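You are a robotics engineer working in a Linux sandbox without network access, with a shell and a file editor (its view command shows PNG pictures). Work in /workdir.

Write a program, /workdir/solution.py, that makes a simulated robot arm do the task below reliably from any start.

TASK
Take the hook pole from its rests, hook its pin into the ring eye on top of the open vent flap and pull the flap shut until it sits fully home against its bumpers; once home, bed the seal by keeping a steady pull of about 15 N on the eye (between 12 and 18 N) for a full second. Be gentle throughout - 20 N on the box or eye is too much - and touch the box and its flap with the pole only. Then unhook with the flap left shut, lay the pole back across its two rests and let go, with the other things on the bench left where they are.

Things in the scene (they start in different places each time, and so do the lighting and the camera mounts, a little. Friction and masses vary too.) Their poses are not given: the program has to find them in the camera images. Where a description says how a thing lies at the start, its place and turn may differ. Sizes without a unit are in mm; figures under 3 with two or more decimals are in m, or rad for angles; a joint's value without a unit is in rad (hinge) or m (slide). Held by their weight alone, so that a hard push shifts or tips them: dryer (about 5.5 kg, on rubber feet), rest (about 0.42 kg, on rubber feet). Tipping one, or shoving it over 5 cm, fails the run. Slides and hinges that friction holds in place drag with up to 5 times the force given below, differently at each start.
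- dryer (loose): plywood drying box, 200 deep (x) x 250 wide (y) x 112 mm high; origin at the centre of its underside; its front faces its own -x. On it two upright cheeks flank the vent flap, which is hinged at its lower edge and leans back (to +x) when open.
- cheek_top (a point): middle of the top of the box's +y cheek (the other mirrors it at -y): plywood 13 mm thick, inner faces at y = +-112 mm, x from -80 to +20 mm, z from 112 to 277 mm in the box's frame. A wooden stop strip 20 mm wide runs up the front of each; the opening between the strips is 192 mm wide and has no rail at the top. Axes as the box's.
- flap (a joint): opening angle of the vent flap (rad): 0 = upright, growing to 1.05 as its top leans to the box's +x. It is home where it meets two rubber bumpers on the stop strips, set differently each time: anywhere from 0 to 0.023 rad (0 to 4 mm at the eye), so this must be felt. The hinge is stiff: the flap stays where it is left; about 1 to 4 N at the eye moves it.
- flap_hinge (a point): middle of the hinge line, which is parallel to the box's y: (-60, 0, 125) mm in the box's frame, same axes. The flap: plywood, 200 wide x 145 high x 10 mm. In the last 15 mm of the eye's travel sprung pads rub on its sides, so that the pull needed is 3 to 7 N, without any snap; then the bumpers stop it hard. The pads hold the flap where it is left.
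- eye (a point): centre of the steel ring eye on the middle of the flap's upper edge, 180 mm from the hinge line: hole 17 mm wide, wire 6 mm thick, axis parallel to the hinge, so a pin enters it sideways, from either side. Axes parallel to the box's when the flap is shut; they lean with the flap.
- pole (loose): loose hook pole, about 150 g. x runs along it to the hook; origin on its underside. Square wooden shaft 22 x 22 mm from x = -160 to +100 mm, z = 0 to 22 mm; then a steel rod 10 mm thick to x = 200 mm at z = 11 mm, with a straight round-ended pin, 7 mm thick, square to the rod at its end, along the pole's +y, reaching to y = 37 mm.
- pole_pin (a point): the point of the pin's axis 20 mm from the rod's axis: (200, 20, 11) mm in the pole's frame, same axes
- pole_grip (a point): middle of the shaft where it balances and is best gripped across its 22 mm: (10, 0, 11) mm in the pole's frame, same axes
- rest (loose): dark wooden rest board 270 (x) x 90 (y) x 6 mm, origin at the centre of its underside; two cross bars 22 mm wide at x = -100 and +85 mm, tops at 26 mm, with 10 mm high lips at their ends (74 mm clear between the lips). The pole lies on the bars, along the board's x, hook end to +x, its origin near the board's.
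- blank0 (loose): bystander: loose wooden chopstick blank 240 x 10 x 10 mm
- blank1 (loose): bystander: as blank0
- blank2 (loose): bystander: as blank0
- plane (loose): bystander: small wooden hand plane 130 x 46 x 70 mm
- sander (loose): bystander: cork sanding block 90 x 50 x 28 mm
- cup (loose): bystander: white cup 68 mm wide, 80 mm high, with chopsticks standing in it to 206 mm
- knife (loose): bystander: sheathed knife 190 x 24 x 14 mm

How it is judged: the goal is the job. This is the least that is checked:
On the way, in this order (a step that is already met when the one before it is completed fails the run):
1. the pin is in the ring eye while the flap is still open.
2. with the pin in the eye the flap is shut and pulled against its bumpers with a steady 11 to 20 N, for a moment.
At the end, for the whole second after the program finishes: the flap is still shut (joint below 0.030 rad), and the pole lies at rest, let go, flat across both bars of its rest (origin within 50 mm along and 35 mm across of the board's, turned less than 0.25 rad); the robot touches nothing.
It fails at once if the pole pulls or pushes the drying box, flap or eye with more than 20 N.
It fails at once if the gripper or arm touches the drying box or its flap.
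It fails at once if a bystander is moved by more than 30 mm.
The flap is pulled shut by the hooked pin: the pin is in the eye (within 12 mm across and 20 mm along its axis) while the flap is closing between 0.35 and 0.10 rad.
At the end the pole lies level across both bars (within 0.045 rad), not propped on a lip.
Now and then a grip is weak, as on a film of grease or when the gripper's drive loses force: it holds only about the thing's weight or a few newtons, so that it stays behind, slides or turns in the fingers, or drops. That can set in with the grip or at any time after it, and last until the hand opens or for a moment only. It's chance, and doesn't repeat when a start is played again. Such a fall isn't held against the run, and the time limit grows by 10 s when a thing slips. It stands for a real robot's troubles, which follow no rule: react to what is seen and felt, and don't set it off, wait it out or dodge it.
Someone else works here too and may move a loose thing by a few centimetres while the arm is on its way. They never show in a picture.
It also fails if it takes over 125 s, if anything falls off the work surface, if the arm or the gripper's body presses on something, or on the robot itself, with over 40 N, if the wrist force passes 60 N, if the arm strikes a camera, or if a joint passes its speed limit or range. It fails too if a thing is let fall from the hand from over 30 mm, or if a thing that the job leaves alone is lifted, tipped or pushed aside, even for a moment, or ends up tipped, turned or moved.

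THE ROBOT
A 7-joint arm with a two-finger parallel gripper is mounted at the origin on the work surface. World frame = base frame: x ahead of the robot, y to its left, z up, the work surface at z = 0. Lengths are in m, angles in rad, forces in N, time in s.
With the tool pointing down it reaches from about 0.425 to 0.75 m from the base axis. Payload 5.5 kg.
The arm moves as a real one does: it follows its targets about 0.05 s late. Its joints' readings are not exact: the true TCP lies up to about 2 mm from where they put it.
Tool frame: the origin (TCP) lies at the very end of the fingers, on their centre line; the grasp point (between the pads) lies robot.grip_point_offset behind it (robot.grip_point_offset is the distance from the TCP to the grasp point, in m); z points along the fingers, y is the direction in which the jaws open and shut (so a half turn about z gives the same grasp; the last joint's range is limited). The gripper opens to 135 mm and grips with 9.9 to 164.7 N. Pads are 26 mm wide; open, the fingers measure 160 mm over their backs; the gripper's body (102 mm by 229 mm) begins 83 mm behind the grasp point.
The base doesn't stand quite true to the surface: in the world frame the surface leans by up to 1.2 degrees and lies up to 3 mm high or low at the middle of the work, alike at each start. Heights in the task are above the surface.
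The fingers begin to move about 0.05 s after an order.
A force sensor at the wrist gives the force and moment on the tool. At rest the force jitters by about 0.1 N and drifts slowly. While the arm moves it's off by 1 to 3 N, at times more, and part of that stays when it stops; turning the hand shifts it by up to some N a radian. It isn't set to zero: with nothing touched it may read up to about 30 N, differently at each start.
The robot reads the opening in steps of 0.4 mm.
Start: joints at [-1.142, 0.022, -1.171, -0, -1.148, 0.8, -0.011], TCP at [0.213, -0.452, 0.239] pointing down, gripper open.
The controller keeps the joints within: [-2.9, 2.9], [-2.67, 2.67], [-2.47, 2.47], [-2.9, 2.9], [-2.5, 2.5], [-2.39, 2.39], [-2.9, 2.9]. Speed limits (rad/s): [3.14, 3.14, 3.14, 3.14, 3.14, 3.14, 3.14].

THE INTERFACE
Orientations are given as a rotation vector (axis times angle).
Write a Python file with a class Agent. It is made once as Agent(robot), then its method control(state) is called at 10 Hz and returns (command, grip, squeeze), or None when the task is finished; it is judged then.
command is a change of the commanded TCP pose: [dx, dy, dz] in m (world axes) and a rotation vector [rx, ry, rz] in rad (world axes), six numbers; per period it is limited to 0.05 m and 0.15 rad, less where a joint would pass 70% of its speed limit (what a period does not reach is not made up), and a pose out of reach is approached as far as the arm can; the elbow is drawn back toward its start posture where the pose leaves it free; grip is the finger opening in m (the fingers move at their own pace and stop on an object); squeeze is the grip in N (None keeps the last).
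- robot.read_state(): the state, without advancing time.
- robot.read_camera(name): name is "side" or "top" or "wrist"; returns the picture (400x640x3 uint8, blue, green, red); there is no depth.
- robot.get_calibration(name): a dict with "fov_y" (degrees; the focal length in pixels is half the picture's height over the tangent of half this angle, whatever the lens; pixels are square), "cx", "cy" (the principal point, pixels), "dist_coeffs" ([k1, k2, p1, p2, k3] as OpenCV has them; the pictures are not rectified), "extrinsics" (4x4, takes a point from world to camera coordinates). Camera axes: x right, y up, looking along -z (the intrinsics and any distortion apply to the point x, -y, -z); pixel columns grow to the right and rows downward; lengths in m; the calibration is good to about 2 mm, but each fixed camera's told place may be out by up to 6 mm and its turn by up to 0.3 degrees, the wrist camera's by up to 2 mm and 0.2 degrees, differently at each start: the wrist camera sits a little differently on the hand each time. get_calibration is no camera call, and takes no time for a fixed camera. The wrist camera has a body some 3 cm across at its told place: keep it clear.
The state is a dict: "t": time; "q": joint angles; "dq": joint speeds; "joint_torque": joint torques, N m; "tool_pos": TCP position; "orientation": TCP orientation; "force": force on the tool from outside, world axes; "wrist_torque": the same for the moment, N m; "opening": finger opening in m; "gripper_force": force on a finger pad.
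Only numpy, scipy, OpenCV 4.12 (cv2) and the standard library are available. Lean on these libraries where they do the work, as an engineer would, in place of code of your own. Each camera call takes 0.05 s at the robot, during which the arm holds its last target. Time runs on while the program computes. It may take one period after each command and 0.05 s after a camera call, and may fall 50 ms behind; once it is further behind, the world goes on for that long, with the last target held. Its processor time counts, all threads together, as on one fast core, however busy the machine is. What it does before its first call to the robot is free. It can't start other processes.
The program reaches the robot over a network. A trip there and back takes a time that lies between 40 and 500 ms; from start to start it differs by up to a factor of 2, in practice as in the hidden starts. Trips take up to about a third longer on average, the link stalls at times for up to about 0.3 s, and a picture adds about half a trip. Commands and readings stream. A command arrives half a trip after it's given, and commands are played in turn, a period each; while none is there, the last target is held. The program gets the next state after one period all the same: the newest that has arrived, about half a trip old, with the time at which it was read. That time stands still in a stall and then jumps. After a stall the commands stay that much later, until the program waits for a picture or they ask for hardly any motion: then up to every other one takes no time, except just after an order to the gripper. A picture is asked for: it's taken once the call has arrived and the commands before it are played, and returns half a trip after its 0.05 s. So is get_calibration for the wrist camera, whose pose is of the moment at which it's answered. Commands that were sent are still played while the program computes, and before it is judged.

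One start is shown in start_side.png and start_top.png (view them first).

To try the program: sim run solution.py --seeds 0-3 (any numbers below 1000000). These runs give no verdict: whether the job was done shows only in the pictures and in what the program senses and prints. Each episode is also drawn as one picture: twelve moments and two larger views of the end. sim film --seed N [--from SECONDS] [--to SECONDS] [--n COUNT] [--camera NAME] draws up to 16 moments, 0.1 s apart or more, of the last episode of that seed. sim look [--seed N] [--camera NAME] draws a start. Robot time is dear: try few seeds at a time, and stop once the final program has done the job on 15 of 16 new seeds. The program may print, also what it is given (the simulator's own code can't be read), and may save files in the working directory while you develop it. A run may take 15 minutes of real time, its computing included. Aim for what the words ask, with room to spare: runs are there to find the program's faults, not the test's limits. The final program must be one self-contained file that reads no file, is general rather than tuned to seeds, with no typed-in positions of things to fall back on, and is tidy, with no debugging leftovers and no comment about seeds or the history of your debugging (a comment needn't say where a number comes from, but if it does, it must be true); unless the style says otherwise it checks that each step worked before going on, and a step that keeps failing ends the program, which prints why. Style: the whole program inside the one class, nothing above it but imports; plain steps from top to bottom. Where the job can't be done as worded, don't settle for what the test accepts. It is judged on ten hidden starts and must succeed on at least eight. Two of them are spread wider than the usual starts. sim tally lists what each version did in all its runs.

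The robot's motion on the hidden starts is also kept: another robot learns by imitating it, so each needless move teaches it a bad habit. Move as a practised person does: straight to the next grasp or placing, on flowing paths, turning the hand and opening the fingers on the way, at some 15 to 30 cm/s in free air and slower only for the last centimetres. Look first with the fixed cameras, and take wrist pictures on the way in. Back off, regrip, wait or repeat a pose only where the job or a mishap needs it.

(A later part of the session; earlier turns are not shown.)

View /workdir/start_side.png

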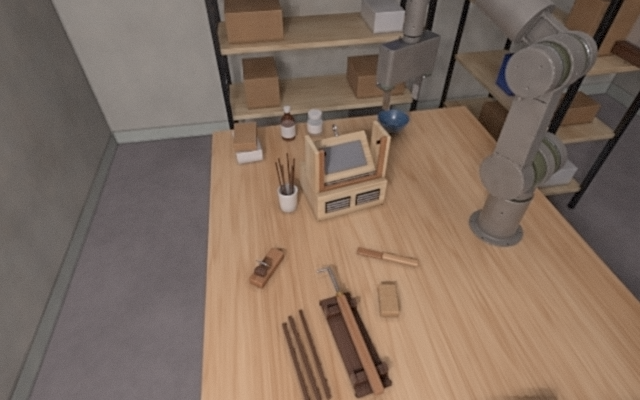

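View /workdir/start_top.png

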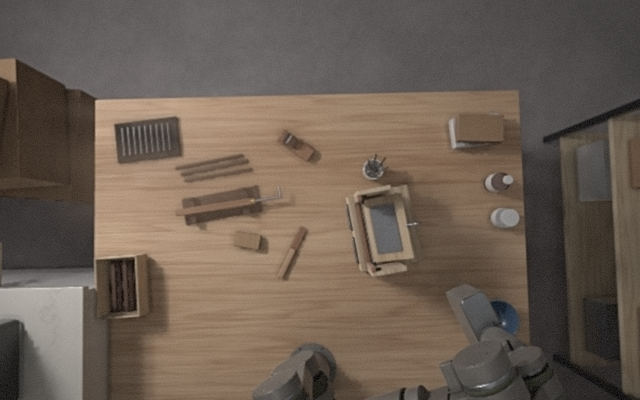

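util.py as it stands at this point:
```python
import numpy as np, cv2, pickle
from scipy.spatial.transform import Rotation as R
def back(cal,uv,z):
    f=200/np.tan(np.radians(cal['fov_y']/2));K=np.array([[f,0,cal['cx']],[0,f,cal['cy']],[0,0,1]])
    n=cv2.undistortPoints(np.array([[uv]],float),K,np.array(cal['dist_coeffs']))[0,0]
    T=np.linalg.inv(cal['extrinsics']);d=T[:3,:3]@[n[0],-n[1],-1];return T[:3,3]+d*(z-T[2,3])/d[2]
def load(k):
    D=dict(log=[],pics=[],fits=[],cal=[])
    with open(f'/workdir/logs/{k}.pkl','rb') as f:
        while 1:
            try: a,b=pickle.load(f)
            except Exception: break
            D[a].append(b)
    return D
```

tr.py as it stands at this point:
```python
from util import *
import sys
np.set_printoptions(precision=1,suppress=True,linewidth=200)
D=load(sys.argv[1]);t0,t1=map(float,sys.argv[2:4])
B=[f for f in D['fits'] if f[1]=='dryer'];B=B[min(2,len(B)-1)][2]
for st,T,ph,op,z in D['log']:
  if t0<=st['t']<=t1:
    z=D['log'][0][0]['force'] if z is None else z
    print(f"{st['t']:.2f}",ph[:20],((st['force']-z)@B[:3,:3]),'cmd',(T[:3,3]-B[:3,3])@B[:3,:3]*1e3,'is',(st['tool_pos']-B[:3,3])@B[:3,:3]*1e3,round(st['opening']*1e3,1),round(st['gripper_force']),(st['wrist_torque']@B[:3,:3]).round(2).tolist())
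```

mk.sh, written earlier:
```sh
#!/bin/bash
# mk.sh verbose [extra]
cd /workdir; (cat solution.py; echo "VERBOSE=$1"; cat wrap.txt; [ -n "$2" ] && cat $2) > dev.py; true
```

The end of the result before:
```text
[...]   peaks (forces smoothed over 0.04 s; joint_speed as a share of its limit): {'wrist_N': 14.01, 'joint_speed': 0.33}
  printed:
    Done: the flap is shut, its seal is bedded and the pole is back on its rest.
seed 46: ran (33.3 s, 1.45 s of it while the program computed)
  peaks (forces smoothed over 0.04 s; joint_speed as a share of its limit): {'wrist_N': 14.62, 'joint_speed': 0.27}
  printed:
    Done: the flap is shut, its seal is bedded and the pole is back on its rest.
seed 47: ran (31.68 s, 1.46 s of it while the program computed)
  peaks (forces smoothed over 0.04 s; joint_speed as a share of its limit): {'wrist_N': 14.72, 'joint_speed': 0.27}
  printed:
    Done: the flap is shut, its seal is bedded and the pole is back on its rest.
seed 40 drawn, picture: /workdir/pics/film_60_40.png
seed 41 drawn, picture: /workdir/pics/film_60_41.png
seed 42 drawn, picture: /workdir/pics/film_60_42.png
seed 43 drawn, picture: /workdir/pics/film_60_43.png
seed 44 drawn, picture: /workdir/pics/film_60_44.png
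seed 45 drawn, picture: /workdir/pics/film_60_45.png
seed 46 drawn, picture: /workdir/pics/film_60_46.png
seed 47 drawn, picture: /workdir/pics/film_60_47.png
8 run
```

```bash
cd /workdir && sim run solution.py --seeds 48-55 | grep -v drawn; sim tally | tail -8; python3 - <<'E'
import cv2,glob,numpy as np
ims=[]
for k in range(40,56):
    f=cv2.imread(sorted(glob.glob(f'pics/film_*_{k}.png'))[-1])
    ims.append(cv2.putText(np.hstack([cv2.resize(f[675:1000,130:470],(293,280)),f[800:1080,660:1080]]),str(k),(5,25),0,.8,(255,255,255),2))
ims+= [ims[0]*0]*2
cv2.imwrite('z.png',np.vstack([np.hstack(ims[i:i+3]) for i in range(0,18,3)]))
E
```

View /workdir/z.png

```text
seed 48: ran (32.12 s, 1.47 s of it while the program computed)
  peaks (forces smoothed over 0.04 s; joint_speed as a share of its limit): {'wrist_N': 14.93, 'joint_speed': 0.42}
  printed:
    Done: the flap is shut, its seal is bedded and the pole is back on its rest.
seed 49: ran (36.56 s, 1.48 s of it while the program computed)
  peaks (forces smoothed over 0.04 s; joint_speed as a share of its limit): {'wrist_N': 37.75, 'joint_speed': 0.33}
  printed:
    Done: the flap is shut, its seal is bedded and the pole is back on its rest.
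seed 50: ran (33.55 s, 1.42 s of it while the program computed)
  peaks (forces smoothed over 0.04 s; joint_speed as a share of its limit): {'wrist_N': 14.59, 'joint_speed': 0.36}
  printed:
    Done: the flap is shut, its seal is bedded and the pole is back on its rest.
seed 51: ran (36.76 s, 1.43 s of it while the program computed)
  peaks (forces smoothed over 0.04 s; joint_speed as a share of its limit): {'wrist_N': 14.51, 'joint_speed': 0.25}
  printed:
    Done: the flap is shut, its seal is bedded and the pole is back on its rest.
seed 52: ran (33.95 s, 1.38 s of it while the program computed)
  peaks (forces smoothed over 0.04 s; joint_speed as a share of its limit): {'wrist_N': 14.8, 'joint_speed': 0.27}
  printed:
    Done: the flap is shut, its seal is bedded and the pole is back on its rest.
seed 53: ran (33.22 s, 1.47 s of it while the program computed)
  peaks (forces smoothed over 0.04 s; joint_speed as a share of its limit): {'wrist_N': 14.71, 'joint_speed': 0.27}
  printed:
    Done: the flap is shut, its seal is bedded and the pole is back on its rest.
seed 54: ran (31.04 s, 1.39 s of it while the program computed)
  peaks (forces smoothed over 0.04 s; joint_speed as a share of its limit): {'wrist_N': 14.73, 'joint_speed': 0.28}
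  printed:
    Done: the flap is shut, its seal is bedded and the pole is back on its rest.
seed 55: ran (32.62 s, 1.5 s of it while the program computed)
  peaks (forces smoothed over 0.04 s; joint_speed as a share of its limit): {'wrist_N': 15.0, 'joint_speed': 0.29}
  printed:
    Done: the flap is shut, its seal is bedded and the pole is back on its rest.
8 run
version 11, dev_bed_seal10.py: 1 runs, on seeds 15; peak wrist force 13 N, highest fall 103 mm, largest shift of a thing to be left alone 0 mm
version 12, dev.py: 16 runs, on seeds 16-31; peak wrist force 31 N, highest fall 4 mm, largest shift of a thing to be left alone 119 mm
version 13, dev_inj.py: 2 runs, on seeds 12; peak wrist force 35 N, highest fall 222 mm, largest shift of a thing to be left alone 0 mm
version 14, dev_inj.py: 1 runs, on seeds 21; peak wrist force 29 N, highest fall 192 mm, largest shift of a thing to be left alone 8 mm
version 15, dev_inj.py: 1 runs, on seeds 21; peak wrist force 15 N, highest fall 0 mm, largest shift of a thing to be left alone 0 mm
version 16, dev_inj.py: 1 runs, on seeds 21; peak wrist force 21 N, highest fall 126 mm, largest shift of a thing to be left alone 7 mm
version 17, dev_moved.py: 3 runs, on seeds 32-34; peak wrist force 15 N, highest fall 6 mm, largest shift of a thing to be left alone 0 mm
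version 18, solution.py as it stands: 16 runs, on seeds 40-55; peak wrist force 38 N, highest fall 0 mm, largest shift of a thing to be left alone 0 mm
```

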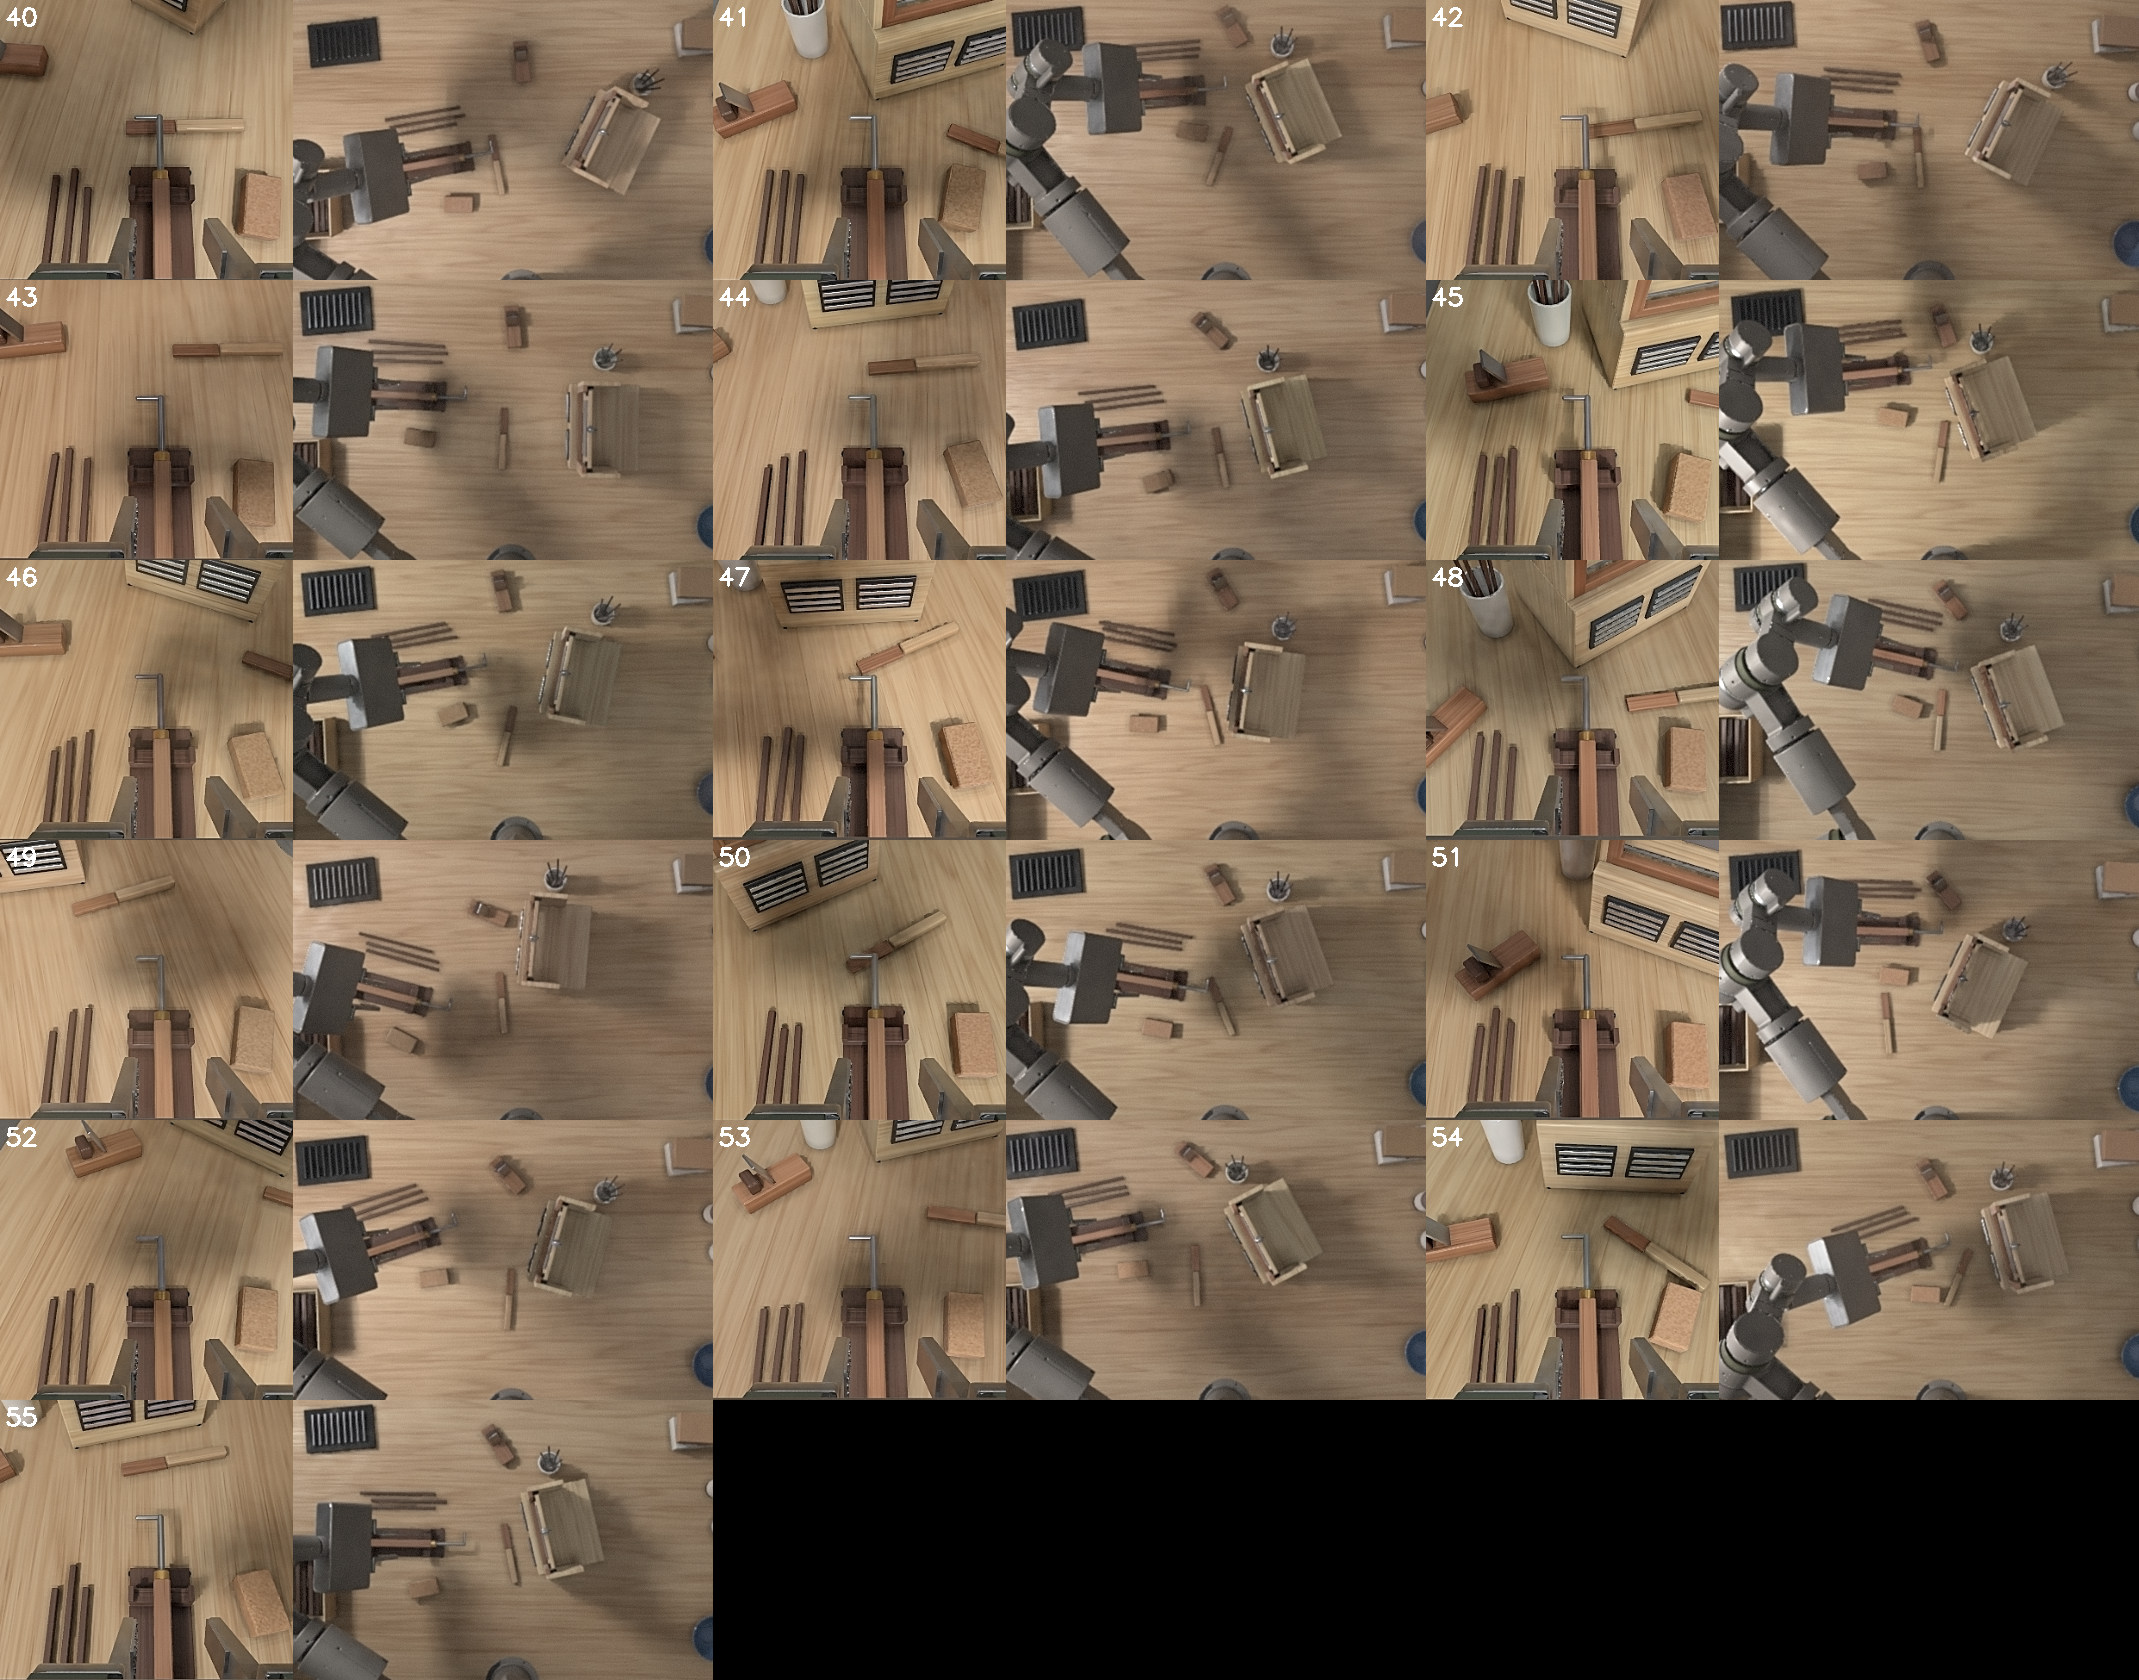

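```bash
cd /workdir && sim film --seed 49 --from 7 --to 10 --n 8 --camera wrist; ./mk.sh 1; sim run dev.py --seeds 49 | grep -v "dpin"; k=$(($(ls logs | wc -l)-1)); python3 - <<E
from util import *
L=load($k)['log'];f0=L[0][0]['force']
for l in L:
    f=l[0]['force']-f0
    if np.linalg.norm(f)>9 and l[2] not in('bed_seal','unhook'): print(round(l[0]['t'],2),l[2],f.round(1),(l[0]['tool_pos']*1e3).round(1),(l[1][:3,3]*1e3).round(1),l[0]['q'].round(2),round(l[0]['opening']*1e3,1))
E
```

View /workdir/pics/film_60_49.png

```text
picture: /workdir/pics/part_3_49.png
seed 49: ran (36.51 s, 1.44 s of it while the program computed)
  peaks (forces smoothed over 0.04 s; joint_speed as a share of its limit): {'wrist_N': 14.65, 'joint_speed': 0.33}
  printed:
    log 40
      0.2 dryer [ 581.7 -113.2   -3.7] [ -0.87   0.69 -96.38] a=0.772 q=0.61 eye=[ 577.7 -183.2  250.9]
      0.2 rest [449.7 411.9   6.6] [ 0.97 -0.58 74.28] a=0.000 q=0.74
      0.2 pole [434.9 447.8  44.4] [ 0.94 -0.58 74.21] a=0.000 q=0.20
      0.2 pole [443.9 382.5  43.2] [ 0.97 -0.61 75.7 ] a=0.000 q=0.41
      0.2 pole [447.2 393.1  43.4] [  -0.96    0.59 -104.35] a=0.000 q=0.48
      0.2 pole [446.1 391.3  43.4] [  -0.96    0.61 -104.24] a=0.000 q=0.54
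    0.2 look_at_pole
      6.8 rest [444.7 410.4   8.3] [  -0.96    0.58 -105.21] a=0.000 q=0.59
      6.8 pole [442.9 390.4  46.3] [  -0.91    0.41 -103.76] a=0.000 q=0.76
    6.3 take_pole
    8.9 hook_eye
      12.5 dryer [ 583.1 -111.2   -4.7] [ -0.72   0.83 -95.75] a=0.772 q=0.56 eye=[ 579.2 -181.8  249.7]
      14.3 dryer [ 582.2 -111.9   -4.3] [ -0.66   0.83 -95.84] a=0.753 q=0.56 eye=[ 578.2 -180.1  252.5]
    15.7 pull_shut
      17.1 dryer [ 581.6 -111.8   -3.2] [ -0.67   0.81 -95.89] a=0.721 q=0.52 eye=[ 578.1 -175.6  257.7]
    19.2 bed_seal
    26.4 unhook
      28.6 dryer [ 581.5 -112.2   -1.6] [ -0.77   0.81 -95.86] a=-0.013 q=0.49 eye=[591.5 -54.9 306.2]
    28.0 lay_down
      31.4 rest [444.6 409.    8.3] [  -0.96    0.58 -105.14] a=0.000 q=0.61
    32.9 lay_down/let_go
    34.3 lay_down
      35.0 rest [444.7 413.6   8.6] [  -0.95    0.59 -104.48] a=0.000 q=0.58
      35.0 pole [441.2 401.2  46.9] [  -0.92    0.38 -105.08] a=0.000 q=0.76
    Done: the flap is shut, its seal is bedded and the pole is back on its rest.
    34.4 
    SUM roll 0 lag 6 hookF 1.2 pullF 7.9 sealF 14.6 held 2.3s sealT 7.2 arcF [[ 5.9  1.4 -0.5]] tare [ 0.2  0.2 -0. ] flap [0.772, 0.772, 0.753, 0.721, -0.013] minq {'dryer': 0.49, 'rest': 0.58, 'pole': 0.48}
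seed 49 drawn, picture: /workdir/pics/film_69_49.png
1 run
```

```text
The path /workdir/pics/film_60_49.png does not exist. Please provide a valid path.
```

```bash
cd /workdir && ls -la pics/*_49.png; cp $(ls -tr pics/film_*_49.png | head -1) a.png; python3 tr.py 40 7.8 10; python3 tr.py 40 31 34.5
```

View /workdir/a.png

View /workdir/pics/part_3_49.png

```text
-rw-r--r-- 1 agent agent 1855032 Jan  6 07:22 pics/film_68_49.png
-rw-r--r-- 1 agent agent 1831336 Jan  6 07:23 pics/film_69_49.png
-rw-r--r-- 1 agent agent 1300167 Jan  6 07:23 pics/part_3_49.png
7.91 take_pole [-0.2  0.7 -0.1] cmd [-479.7 -191.1   34. ] is [-481.1 -190.9   75. ] 58.1 0 [0.28, 0.95, -0.13]
8.02 take_pole [ 0.2  0.3 -0.4] cmd [-479.6 -191.1   32.3] is [-478.5 -191.3   62.4] 58.1 0 [0.27, 0.92, -0.13]
8.10 take_pole [ 0.3  1.1 -0.7] cmd [-479.6 -191.1   32. ] is [-478.6 -191.2   55.7] 58.1 0 [0.28, 0.95, -0.14]
8.18 take_pole [-0.1  0.7 -0.4] cmd [-479.6 -191.1   32. ] is [-479.6 -190.8   50.5] 58.1 0 [0.25, 0.92, -0.14]
8.31 take_pole [-0.3  0.9 -0.3] cmd [-479.6 -191.1   32. ] is [-480.8 -190.    44. ] 58.1 0 [0.25, 0.92, -0.12]
8.42 take_pole [-0.4  0.3 -1.3] cmd [-479.6 -191.1   32. ] is [-480.4 -190.2   37.9] 58.1 0 [0.26, 0.95, -0.13]
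8.45 take_pole [-0.2  0.5 -0.8] cmd [-479.6 -191.1   32. ] is [-480.2 -190.3   36.6] 58.1 0 [0.25, 0.94, -0.13]
8.55 take_pole [-0.3  0.7  0. ] cmd [-479.6 -191.1   32. ] is [-479.3 -190.8   34. ] 58.1 0 [0.27, 0.92, -0.12]
8.63 take_pole [-0.7  0.5 -0.3] cmd [-479.6 -191.1   32. ] is [-478.4 -191.3   32.7] 57.3 0 [0.27, 0.92, -0.12]
8.63 take_pole [-0.7  0.5 -0.3] cmd [-479.6 -191.1   32. ] is [-478.4 -191.3   32.7] 57.3 0 [0.27, 0.92, -0.12]
8.90 hook_eye [-0.5  0.7 -1.6] cmd [-479.7 -191.1   32.6] is [-477.7 -191.7   31.3] 21.5 140 [0.29, 1.11, -0.12]
9.02 hook_eye [-0.3  0.7 -1.6] cmd [-479.7 -191.1   35. ] is [-478.4 -191.2   31.8] 21.5 140 [0.28, 1.1, -0.12]
9.07 hook_eye [-0.5  0.5 -1.6] cmd [-479.8 -191.2   40.6] is [-478.6 -191.1   32. ] 21.5 140 [0.29, 1.13, -0.11]
9.17 hook_eye [-0.5  0.9 -1.5] cmd [-479.9 -191.3   50. ] is [-478.8 -191.    32.3] 21.5 140 [0.29, 1.11, -0.11]
9.29 hook_eye [-0.5  0.8 -1.6] cmd [-479.5 -191.2   62.9] is [-479.  -190.8   32.4] 21.5 140 [0.29, 1.11, -0.11]
9.42 hook_eye [-0.4  0.8 -1.8] cmd [-477.3 -190.3   78.9] is [-479.  -190.8   32.5] 21.5 140 [0.29, 1.12, -0.12]
9.49 hook_eye [-0.7  0.7 -1.8] cmd [-472.1 -188.2   97.2] is [-479.1 -190.8   32.7] 21.5 140 [0.29, 1.12, -0.11]
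9.62 hook_eye [-0.1  0.6 -1.8] cmd [-463.4 -184.6  117.7] is [-479.5 -190.6   34.3] 21.5 140 [0.28, 1.11, -0.13]
9.69 hook_eye [-0.1  0.8 -1.8] cmd [-451.8 -179.7  140. ] is [-480.4 -190.2   36. ] 21.5 140 [0.29, 1.11, -0.13]
9.82 hook_eye [-0.7  1.1 -2.2] cmd [-438.5 -174.1  163.4] is [-480.9 -190.9   42.7] 21.5 140 [0.34, 1.18, -0.1]
9.92 hook_eye [-0.5  0.  -2.2] cmd [-424.7 -168.3  187.1] is [-479.7 -192.5   54.8] 21.5 140 [0.31, 1.2, -0.16]
31.64 lay_down [-0.1 -0.4 -0.1] cmd [-488.7 -194.3  128.5] is [-489.3 -194.   141. ] 21.5 140 [0.32, 1.09, -0.13]
31.69 lay_down [-0.1 -0.5  0. ] cmd [-488.3 -194.2  113. ] is [-489.3 -194.   141. ] 21.5 140 [0.31, 1.1, -0.13]
31.78 lay_down [-0.2 -0.3  0.1] cmd [-487.7 -193.9   95. ] is [-489.3 -194.   141. ] 21.5 140 [0.32, 1.1, -0.13]
31.93 lay_down [-0.7  0.2  0.7] cmd [-487.2 -193.7   77.1] is [-489.1 -194.2  140.7] 21.5 140 [0.36, 1.1, -0.11]
32.03 lay_down [-0.2 -0.2 -0.1] cmd [-486.8 -193.5   61.4] is [-487.8 -195.5  138.7] 21.5 140 [0.33, 1.12, -0.14]
32.13 lay_down [ 0.1 -0.2  0.7] cmd [-486.5 -193.4   50.7] is [-486.8 -196.1  132.1] 21.5 140 [0.26, 0.98, -0.15]
32.23 lay_down [-0.9 -0.1  0.1] cmd [-486.4 -193.3   44.9] is [-488.5 -194.4  115.7] 21.5 140 [0.37, 1.18, -0.1]
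32.35 lay_down [-0.2 -0.7 -0.9] cmd [-486.3 -193.3   40.9] is [-487.9 -194.8   95.2] 21.5 140 [0.31, 1.12, -0.13]
32.45 lay_down [-0.4 -0.1 -1.1] cmd [-486.2 -193.2   37. ] is [-488.  -194.6   78.9] 21.5 140 [0.33, 1.15, -0.13]
32.55 lay_down [ 0.6  0.1 -0. ] cmd [-486.2 -193.2   33.6] is [-488.5 -194.2   65.4] 21.5 140 [0.33, 1.1, -0.13]
32.64 lay_down [ 0.7 -0.3 -1.5] cmd [-486.2 -193.2   31.7] is [-488.4 -194.1   55.2] 21.5 140 [0.33, 1.19, -0.16]
32.73 lay_down [-0.3 -0.2 -0.4] cmd [-486.2 -193.2   31.2] is [-487.9 -194.3   49.3] 21.5 140 [0.29, 1.09, -0.13]
32.85 lay_down/let_go [-0.5 -0.6 -0.4] cmd [-486.2 -193.2   31.2] is [-487.5 -194.1   43.4] 21.5 140 [0.29, 1.11, -0.14]
32.91 lay_down/let_go [-0.2 -0.2 -0.4] cmd [-486.2 -193.2   31.2] is [-487.2 -193.9   41. ] 21.5 140 [0.31, 1.11, -0.14]
33.01 lay_down/let_go [ 0.  -0.4 -0.4] cmd [-486.2 -193.2   31.2] is [-486.6 -193.4   36.8] 21.5 140 [0.33, 1.11, -0.13]
33.15 lay_down/let_go [-0.3 -0.3 -0.3] cmd [-486.2 -193.2   31.2] is [-486.1 -193.1   32.8] 21.5 140 [0.33, 1.11, -0.13]
33.22 lay_down/let_go [-0.4 -0.8 -0.2] cmd [-486.2 -193.2   31.2] is [-485.9 -193.1   32. ] 21.5 140 [0.33, 1.11, -0.12]
33.31 lay_down/let_go [-0.1 -0.5  1.4] cmd [-486.2 -193.2   31.2] is [-485.4 -193.3   31.4] 23.0 0 [0.3, 0.88, -0.11]
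33.42 lay_down/let_go [-0.2 -0.8  1.4] cmd [-486.2 -193.2   33.9] is [-484.8 -193.7   31. ] 41.8 0 [0.29, 0.9, -0.13]
33.53 lay_down/let_go [-0.1 -0.7  1.3] cmd [-486.3 -193.3   43.9] is [-484.4 -193.9   30.6] 55.8 0 [0.29, 0.91, -0.13]
33.64 lay_down/let_go [ 0.3 -0.9  1. ] cmd [-486.6 -193.5   61.2] is [-484.  -194.2   30.1] 57.7 0 [0.28, 0.9, -0.16]
33.75 lay_down/let_go [-0.4 -0.6  1.4] cmd [-486.9 -193.7   81.2] is [-484.5 -193.8   30.6] 58.1 0 [0.3, 0.91, -0.13]
33.85 lay_down/let_go [-0.1 -0.1  1.4] cmd [-487.2 -194.   101.2] is [-485.1 -193.5   31.1] 58.1 0 [0.3, 0.91, -0.13]
33.93 lay_down/let_go [0.1 0.2 1.2] cmd [-487.4 -194.2  119.8] is [-485.7 -193.2   32.2] 58.1 0 [0.28, 0.91, -0.14]
34.04 lay_down/let_go [-0.9 -0.   0.6] cmd [-487.6 -194.3  133.4] is [-487.9 -192.    35.8] 58.1 0 [0.36, 1.01, -0.09]
34.15 lay_down/let_go [-0.3 -0.1 -0.4] cmd [-487.7 -194.4  139.8] is [-487.1 -194.6   49.5] 58.1 0 [0.26, 0.98, -0.19]
34.23 lay_down/let_go [-0.1  0.4  1.3] cmd [-487.7 -194.4  141.2] is [-486.9 -194.5   66.9] 58.1 0 [0.31, 0.89, -0.11]
34.31 lay_down [-0.2  0.9  1.9] cmd [-487.7 -194.4  141.2] is [-486.9 -194.    83. ] 58.1 0 [0.33, 0.91, -0.12]
34.39  [-0.1  0.7  0.8] cmd [-487.7 -194.4  141.2] is [-486.1 -194.6  100. ] 58.1 0 [0.31, 0.9, -0.12]
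```

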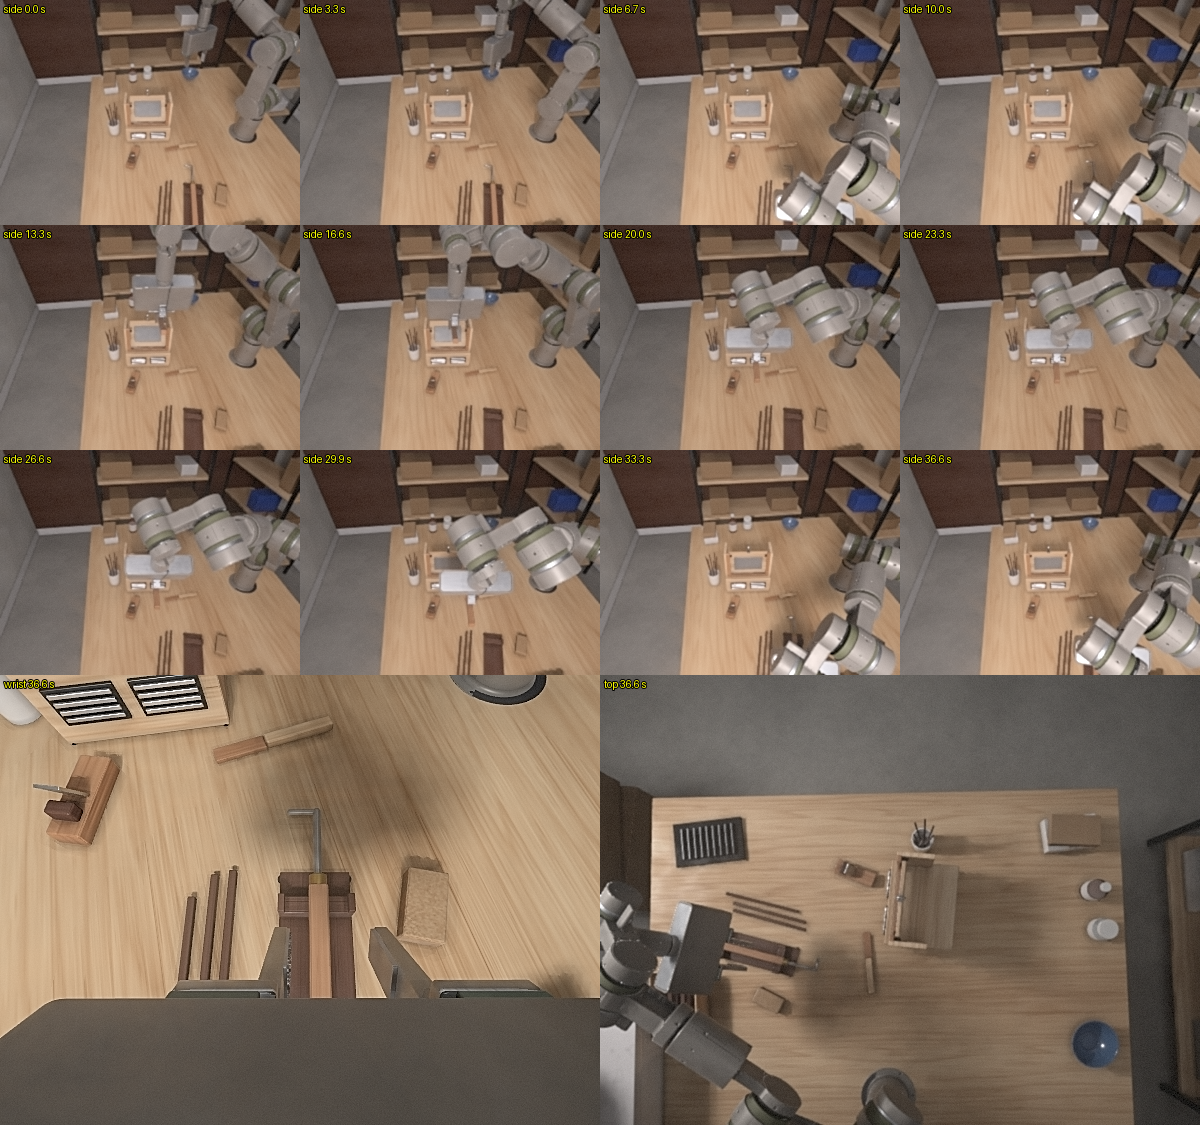

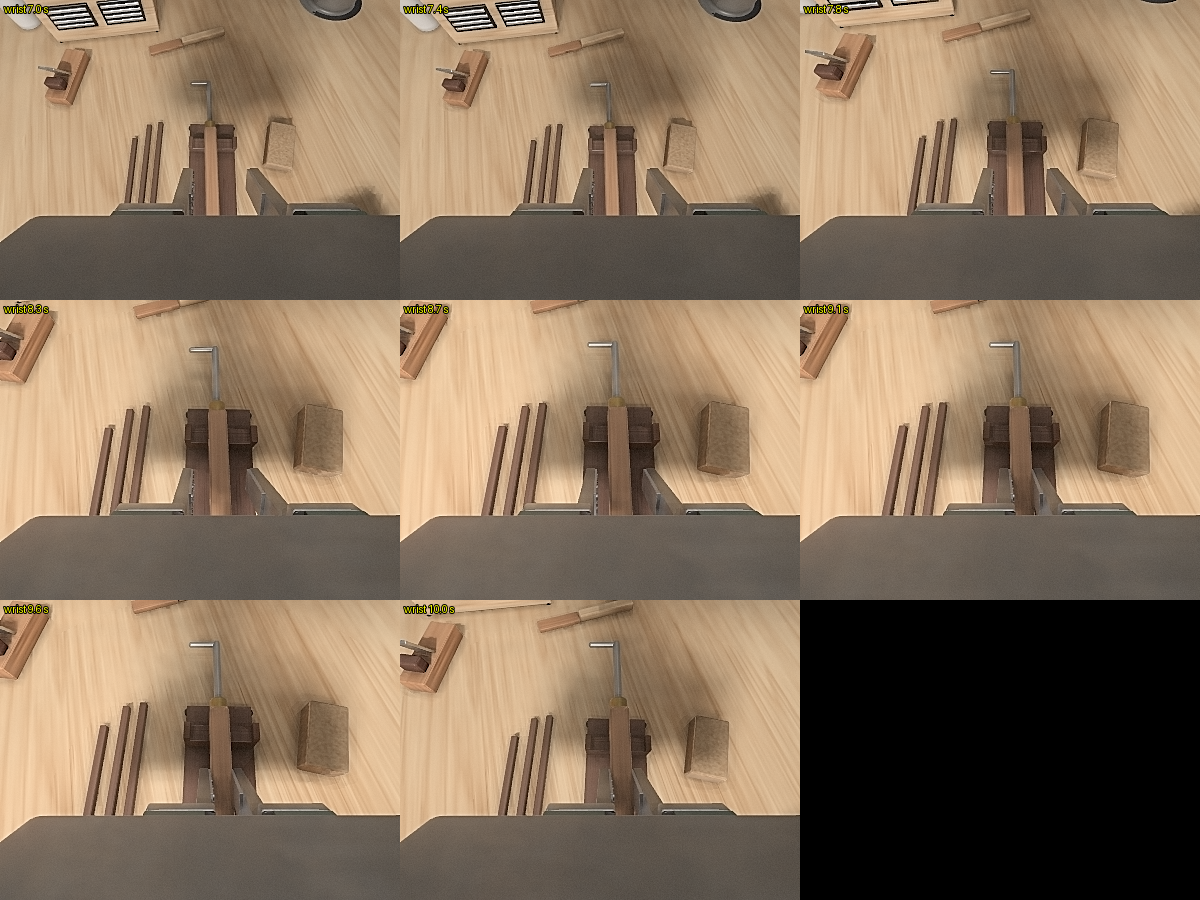

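```bash
cd /workdir && python3 - <<'E'
from util import *
for k in list(range(2,12))+list(range(16,33))+[35,37,38,39,40]:
    L=load(k)['log'];F=np.array([l[0]['force'] for l in L]);op=np.array([l[3] for l in L]);Z=np.array([l[0]['tool_pos'][2] for l in L])*1e3;T=np.array([l[1][2,3] for l in L])*1e3
    out=[]
    for i in np.nonzero((op[1:]==0)&(op[:-1]>0))[0]:
        c=i+np.argmax([l[0]['gripper_force']>20 for l in L[i:i+25]])
        out.append(f'G {np.linalg.norm(F[i:i+20]-F[i],axis=1).max():.0f}N zc-T {Z[c-1]-T[i]:.1f},{Z[c]-T[i]:.1f} min {Z[i:i+20].min()-T[i]:.1f}')
    for i in np.nonzero((op[1:]>0)&(op[:-1]==0))[0]:
        out.append(f'R {np.linalg.norm(F[i:i+14]-F[i-3],axis=1).max():.0f}N min {Z[i:i+14].min()-T[i]:.1f}')
    print(k,' | '.join(out))
E
```

```text
2 G 3N zc-T -0.4,-1.0 min -1.0 | R 2N min -0.8
3 G 7N zc-T 0.2,-0.8 min -0.8 | R 3N min -0.9
4 G 13N zc-T -0.0,-0.1 min -0.1 | R 3N min -1.1
5 G 10N zc-T 0.4,0.3 min 0.3 | G 4N zc-T 0.6,0.6 min 0.6 | R 5N min -0.5 | R 1N min -0.5
6 G 5N zc-T -0.2,-0.6 min -0.6
7 G 11N zc-T -0.1,-0.5 min -0.5 | R 4N min -0.5
8 G 9N zc-T -0.4,-0.4 min -0.5 | G 14N zc-T 0.3,0.1 min -0.9 | G 14N zc-T 0.3,0.2 min 0.1 | R 3N min -0.6 | R 3N min -0.3 | R 2N min -0.5
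9 G 11N zc-T -0.0,-0.3 min -0.3 | R 2N min -0.5
10 G 15N zc-T -0.1,-0.3 min -0.4 | R 3N min -0.5
11 G 9N zc-T -0.3,-0.3 min -0.4 | R 3N min -1.2
16 G 15N zc-T 0.1,-0.1 min -0.2 | R 2N min 0.1
17 G 13N zc-T -0.6,-0.6 min -0.7 | R 2N min -1.2
18 G 2N zc-T -1.1,-0.9 min -1.1 | R 1N min -1.1
19 G 18N zc-T -0.2,-0.3 min -0.3 | R 6N min -1.2
20 G 14N zc-T -0.4,-0.5 min -0.5 | R 1N min -0.6
21 G 9N zc-T -0.3,-0.6 min -0.6 | R 26N min -6.5
22 G 13N zc-T 0.1,-0.1 min -0.1 | R 2N min 0.5
23 G 10N zc-T -0.4,-0.5 min -0.6 | R 2N min -1.3
24 G 10N zc-T 0.2,0.1 min 0.0 | R 3N min 0.5
25 G 12N zc-T -0.2,-0.3 min -0.3 | R 2N min 0.5
26 G 3N zc-T -1.4,-0.9 min -1.4 | R 2N min -1.1
27 G 10N zc-T -0.5,-0.6 min -0.6 | R 3N min -1.4
28 G 6N zc-T -1.1,-1.3 min -1.3 | G 3N zc-T -0.5,-0.5 min -0.5 | R 3N min -0.8 | R 22N min -0.1
29 G 6N zc-T -1.1,-0.7 min -1.1 | R 3N min -0.5
30 G 3N zc-T -0.9,-1.0 min -1.0 | R 7N min -1.2
31 G 17N zc-T 0.2,0.1 min 0.0 | R 2N min 0.5
32 G 4N zc-T -0.6,-0.8 min -0.8 | G 9N zc-T 0.1,0.1 min 0.1 | G 18N zc-T -0.0,-0.3 min -0.4 | R 2N min -0.7 | R 4N min -26.0 | R 2N min -1.3
35 G 7N zc-T -0.4,-0.6 min -1.1 | G 9N zc-T 0.3,0.2 min 0.2 | R 3N min 0.1 | R 16N min 0.1
37 G 9N zc-T 0.1,0.0 min -0.0 | G 4N zc-T 0.4,0.4 min -0.2 | G 3N zc-T 0.5,0.5 min 0.5 | R 7N min -96.8 | R 2N min 0.5 | R 3N min 0.2
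38 G 10N zc-T 0.7,0.6 min 0.6 | R 4N min 0.3
39 G 3N zc-T -0.7,-0.9 min -0.9 | R 4N min -0.9
40 G 2N zc-T 0.7,-0.8 min -0.8 | R 3N min -1.1
```

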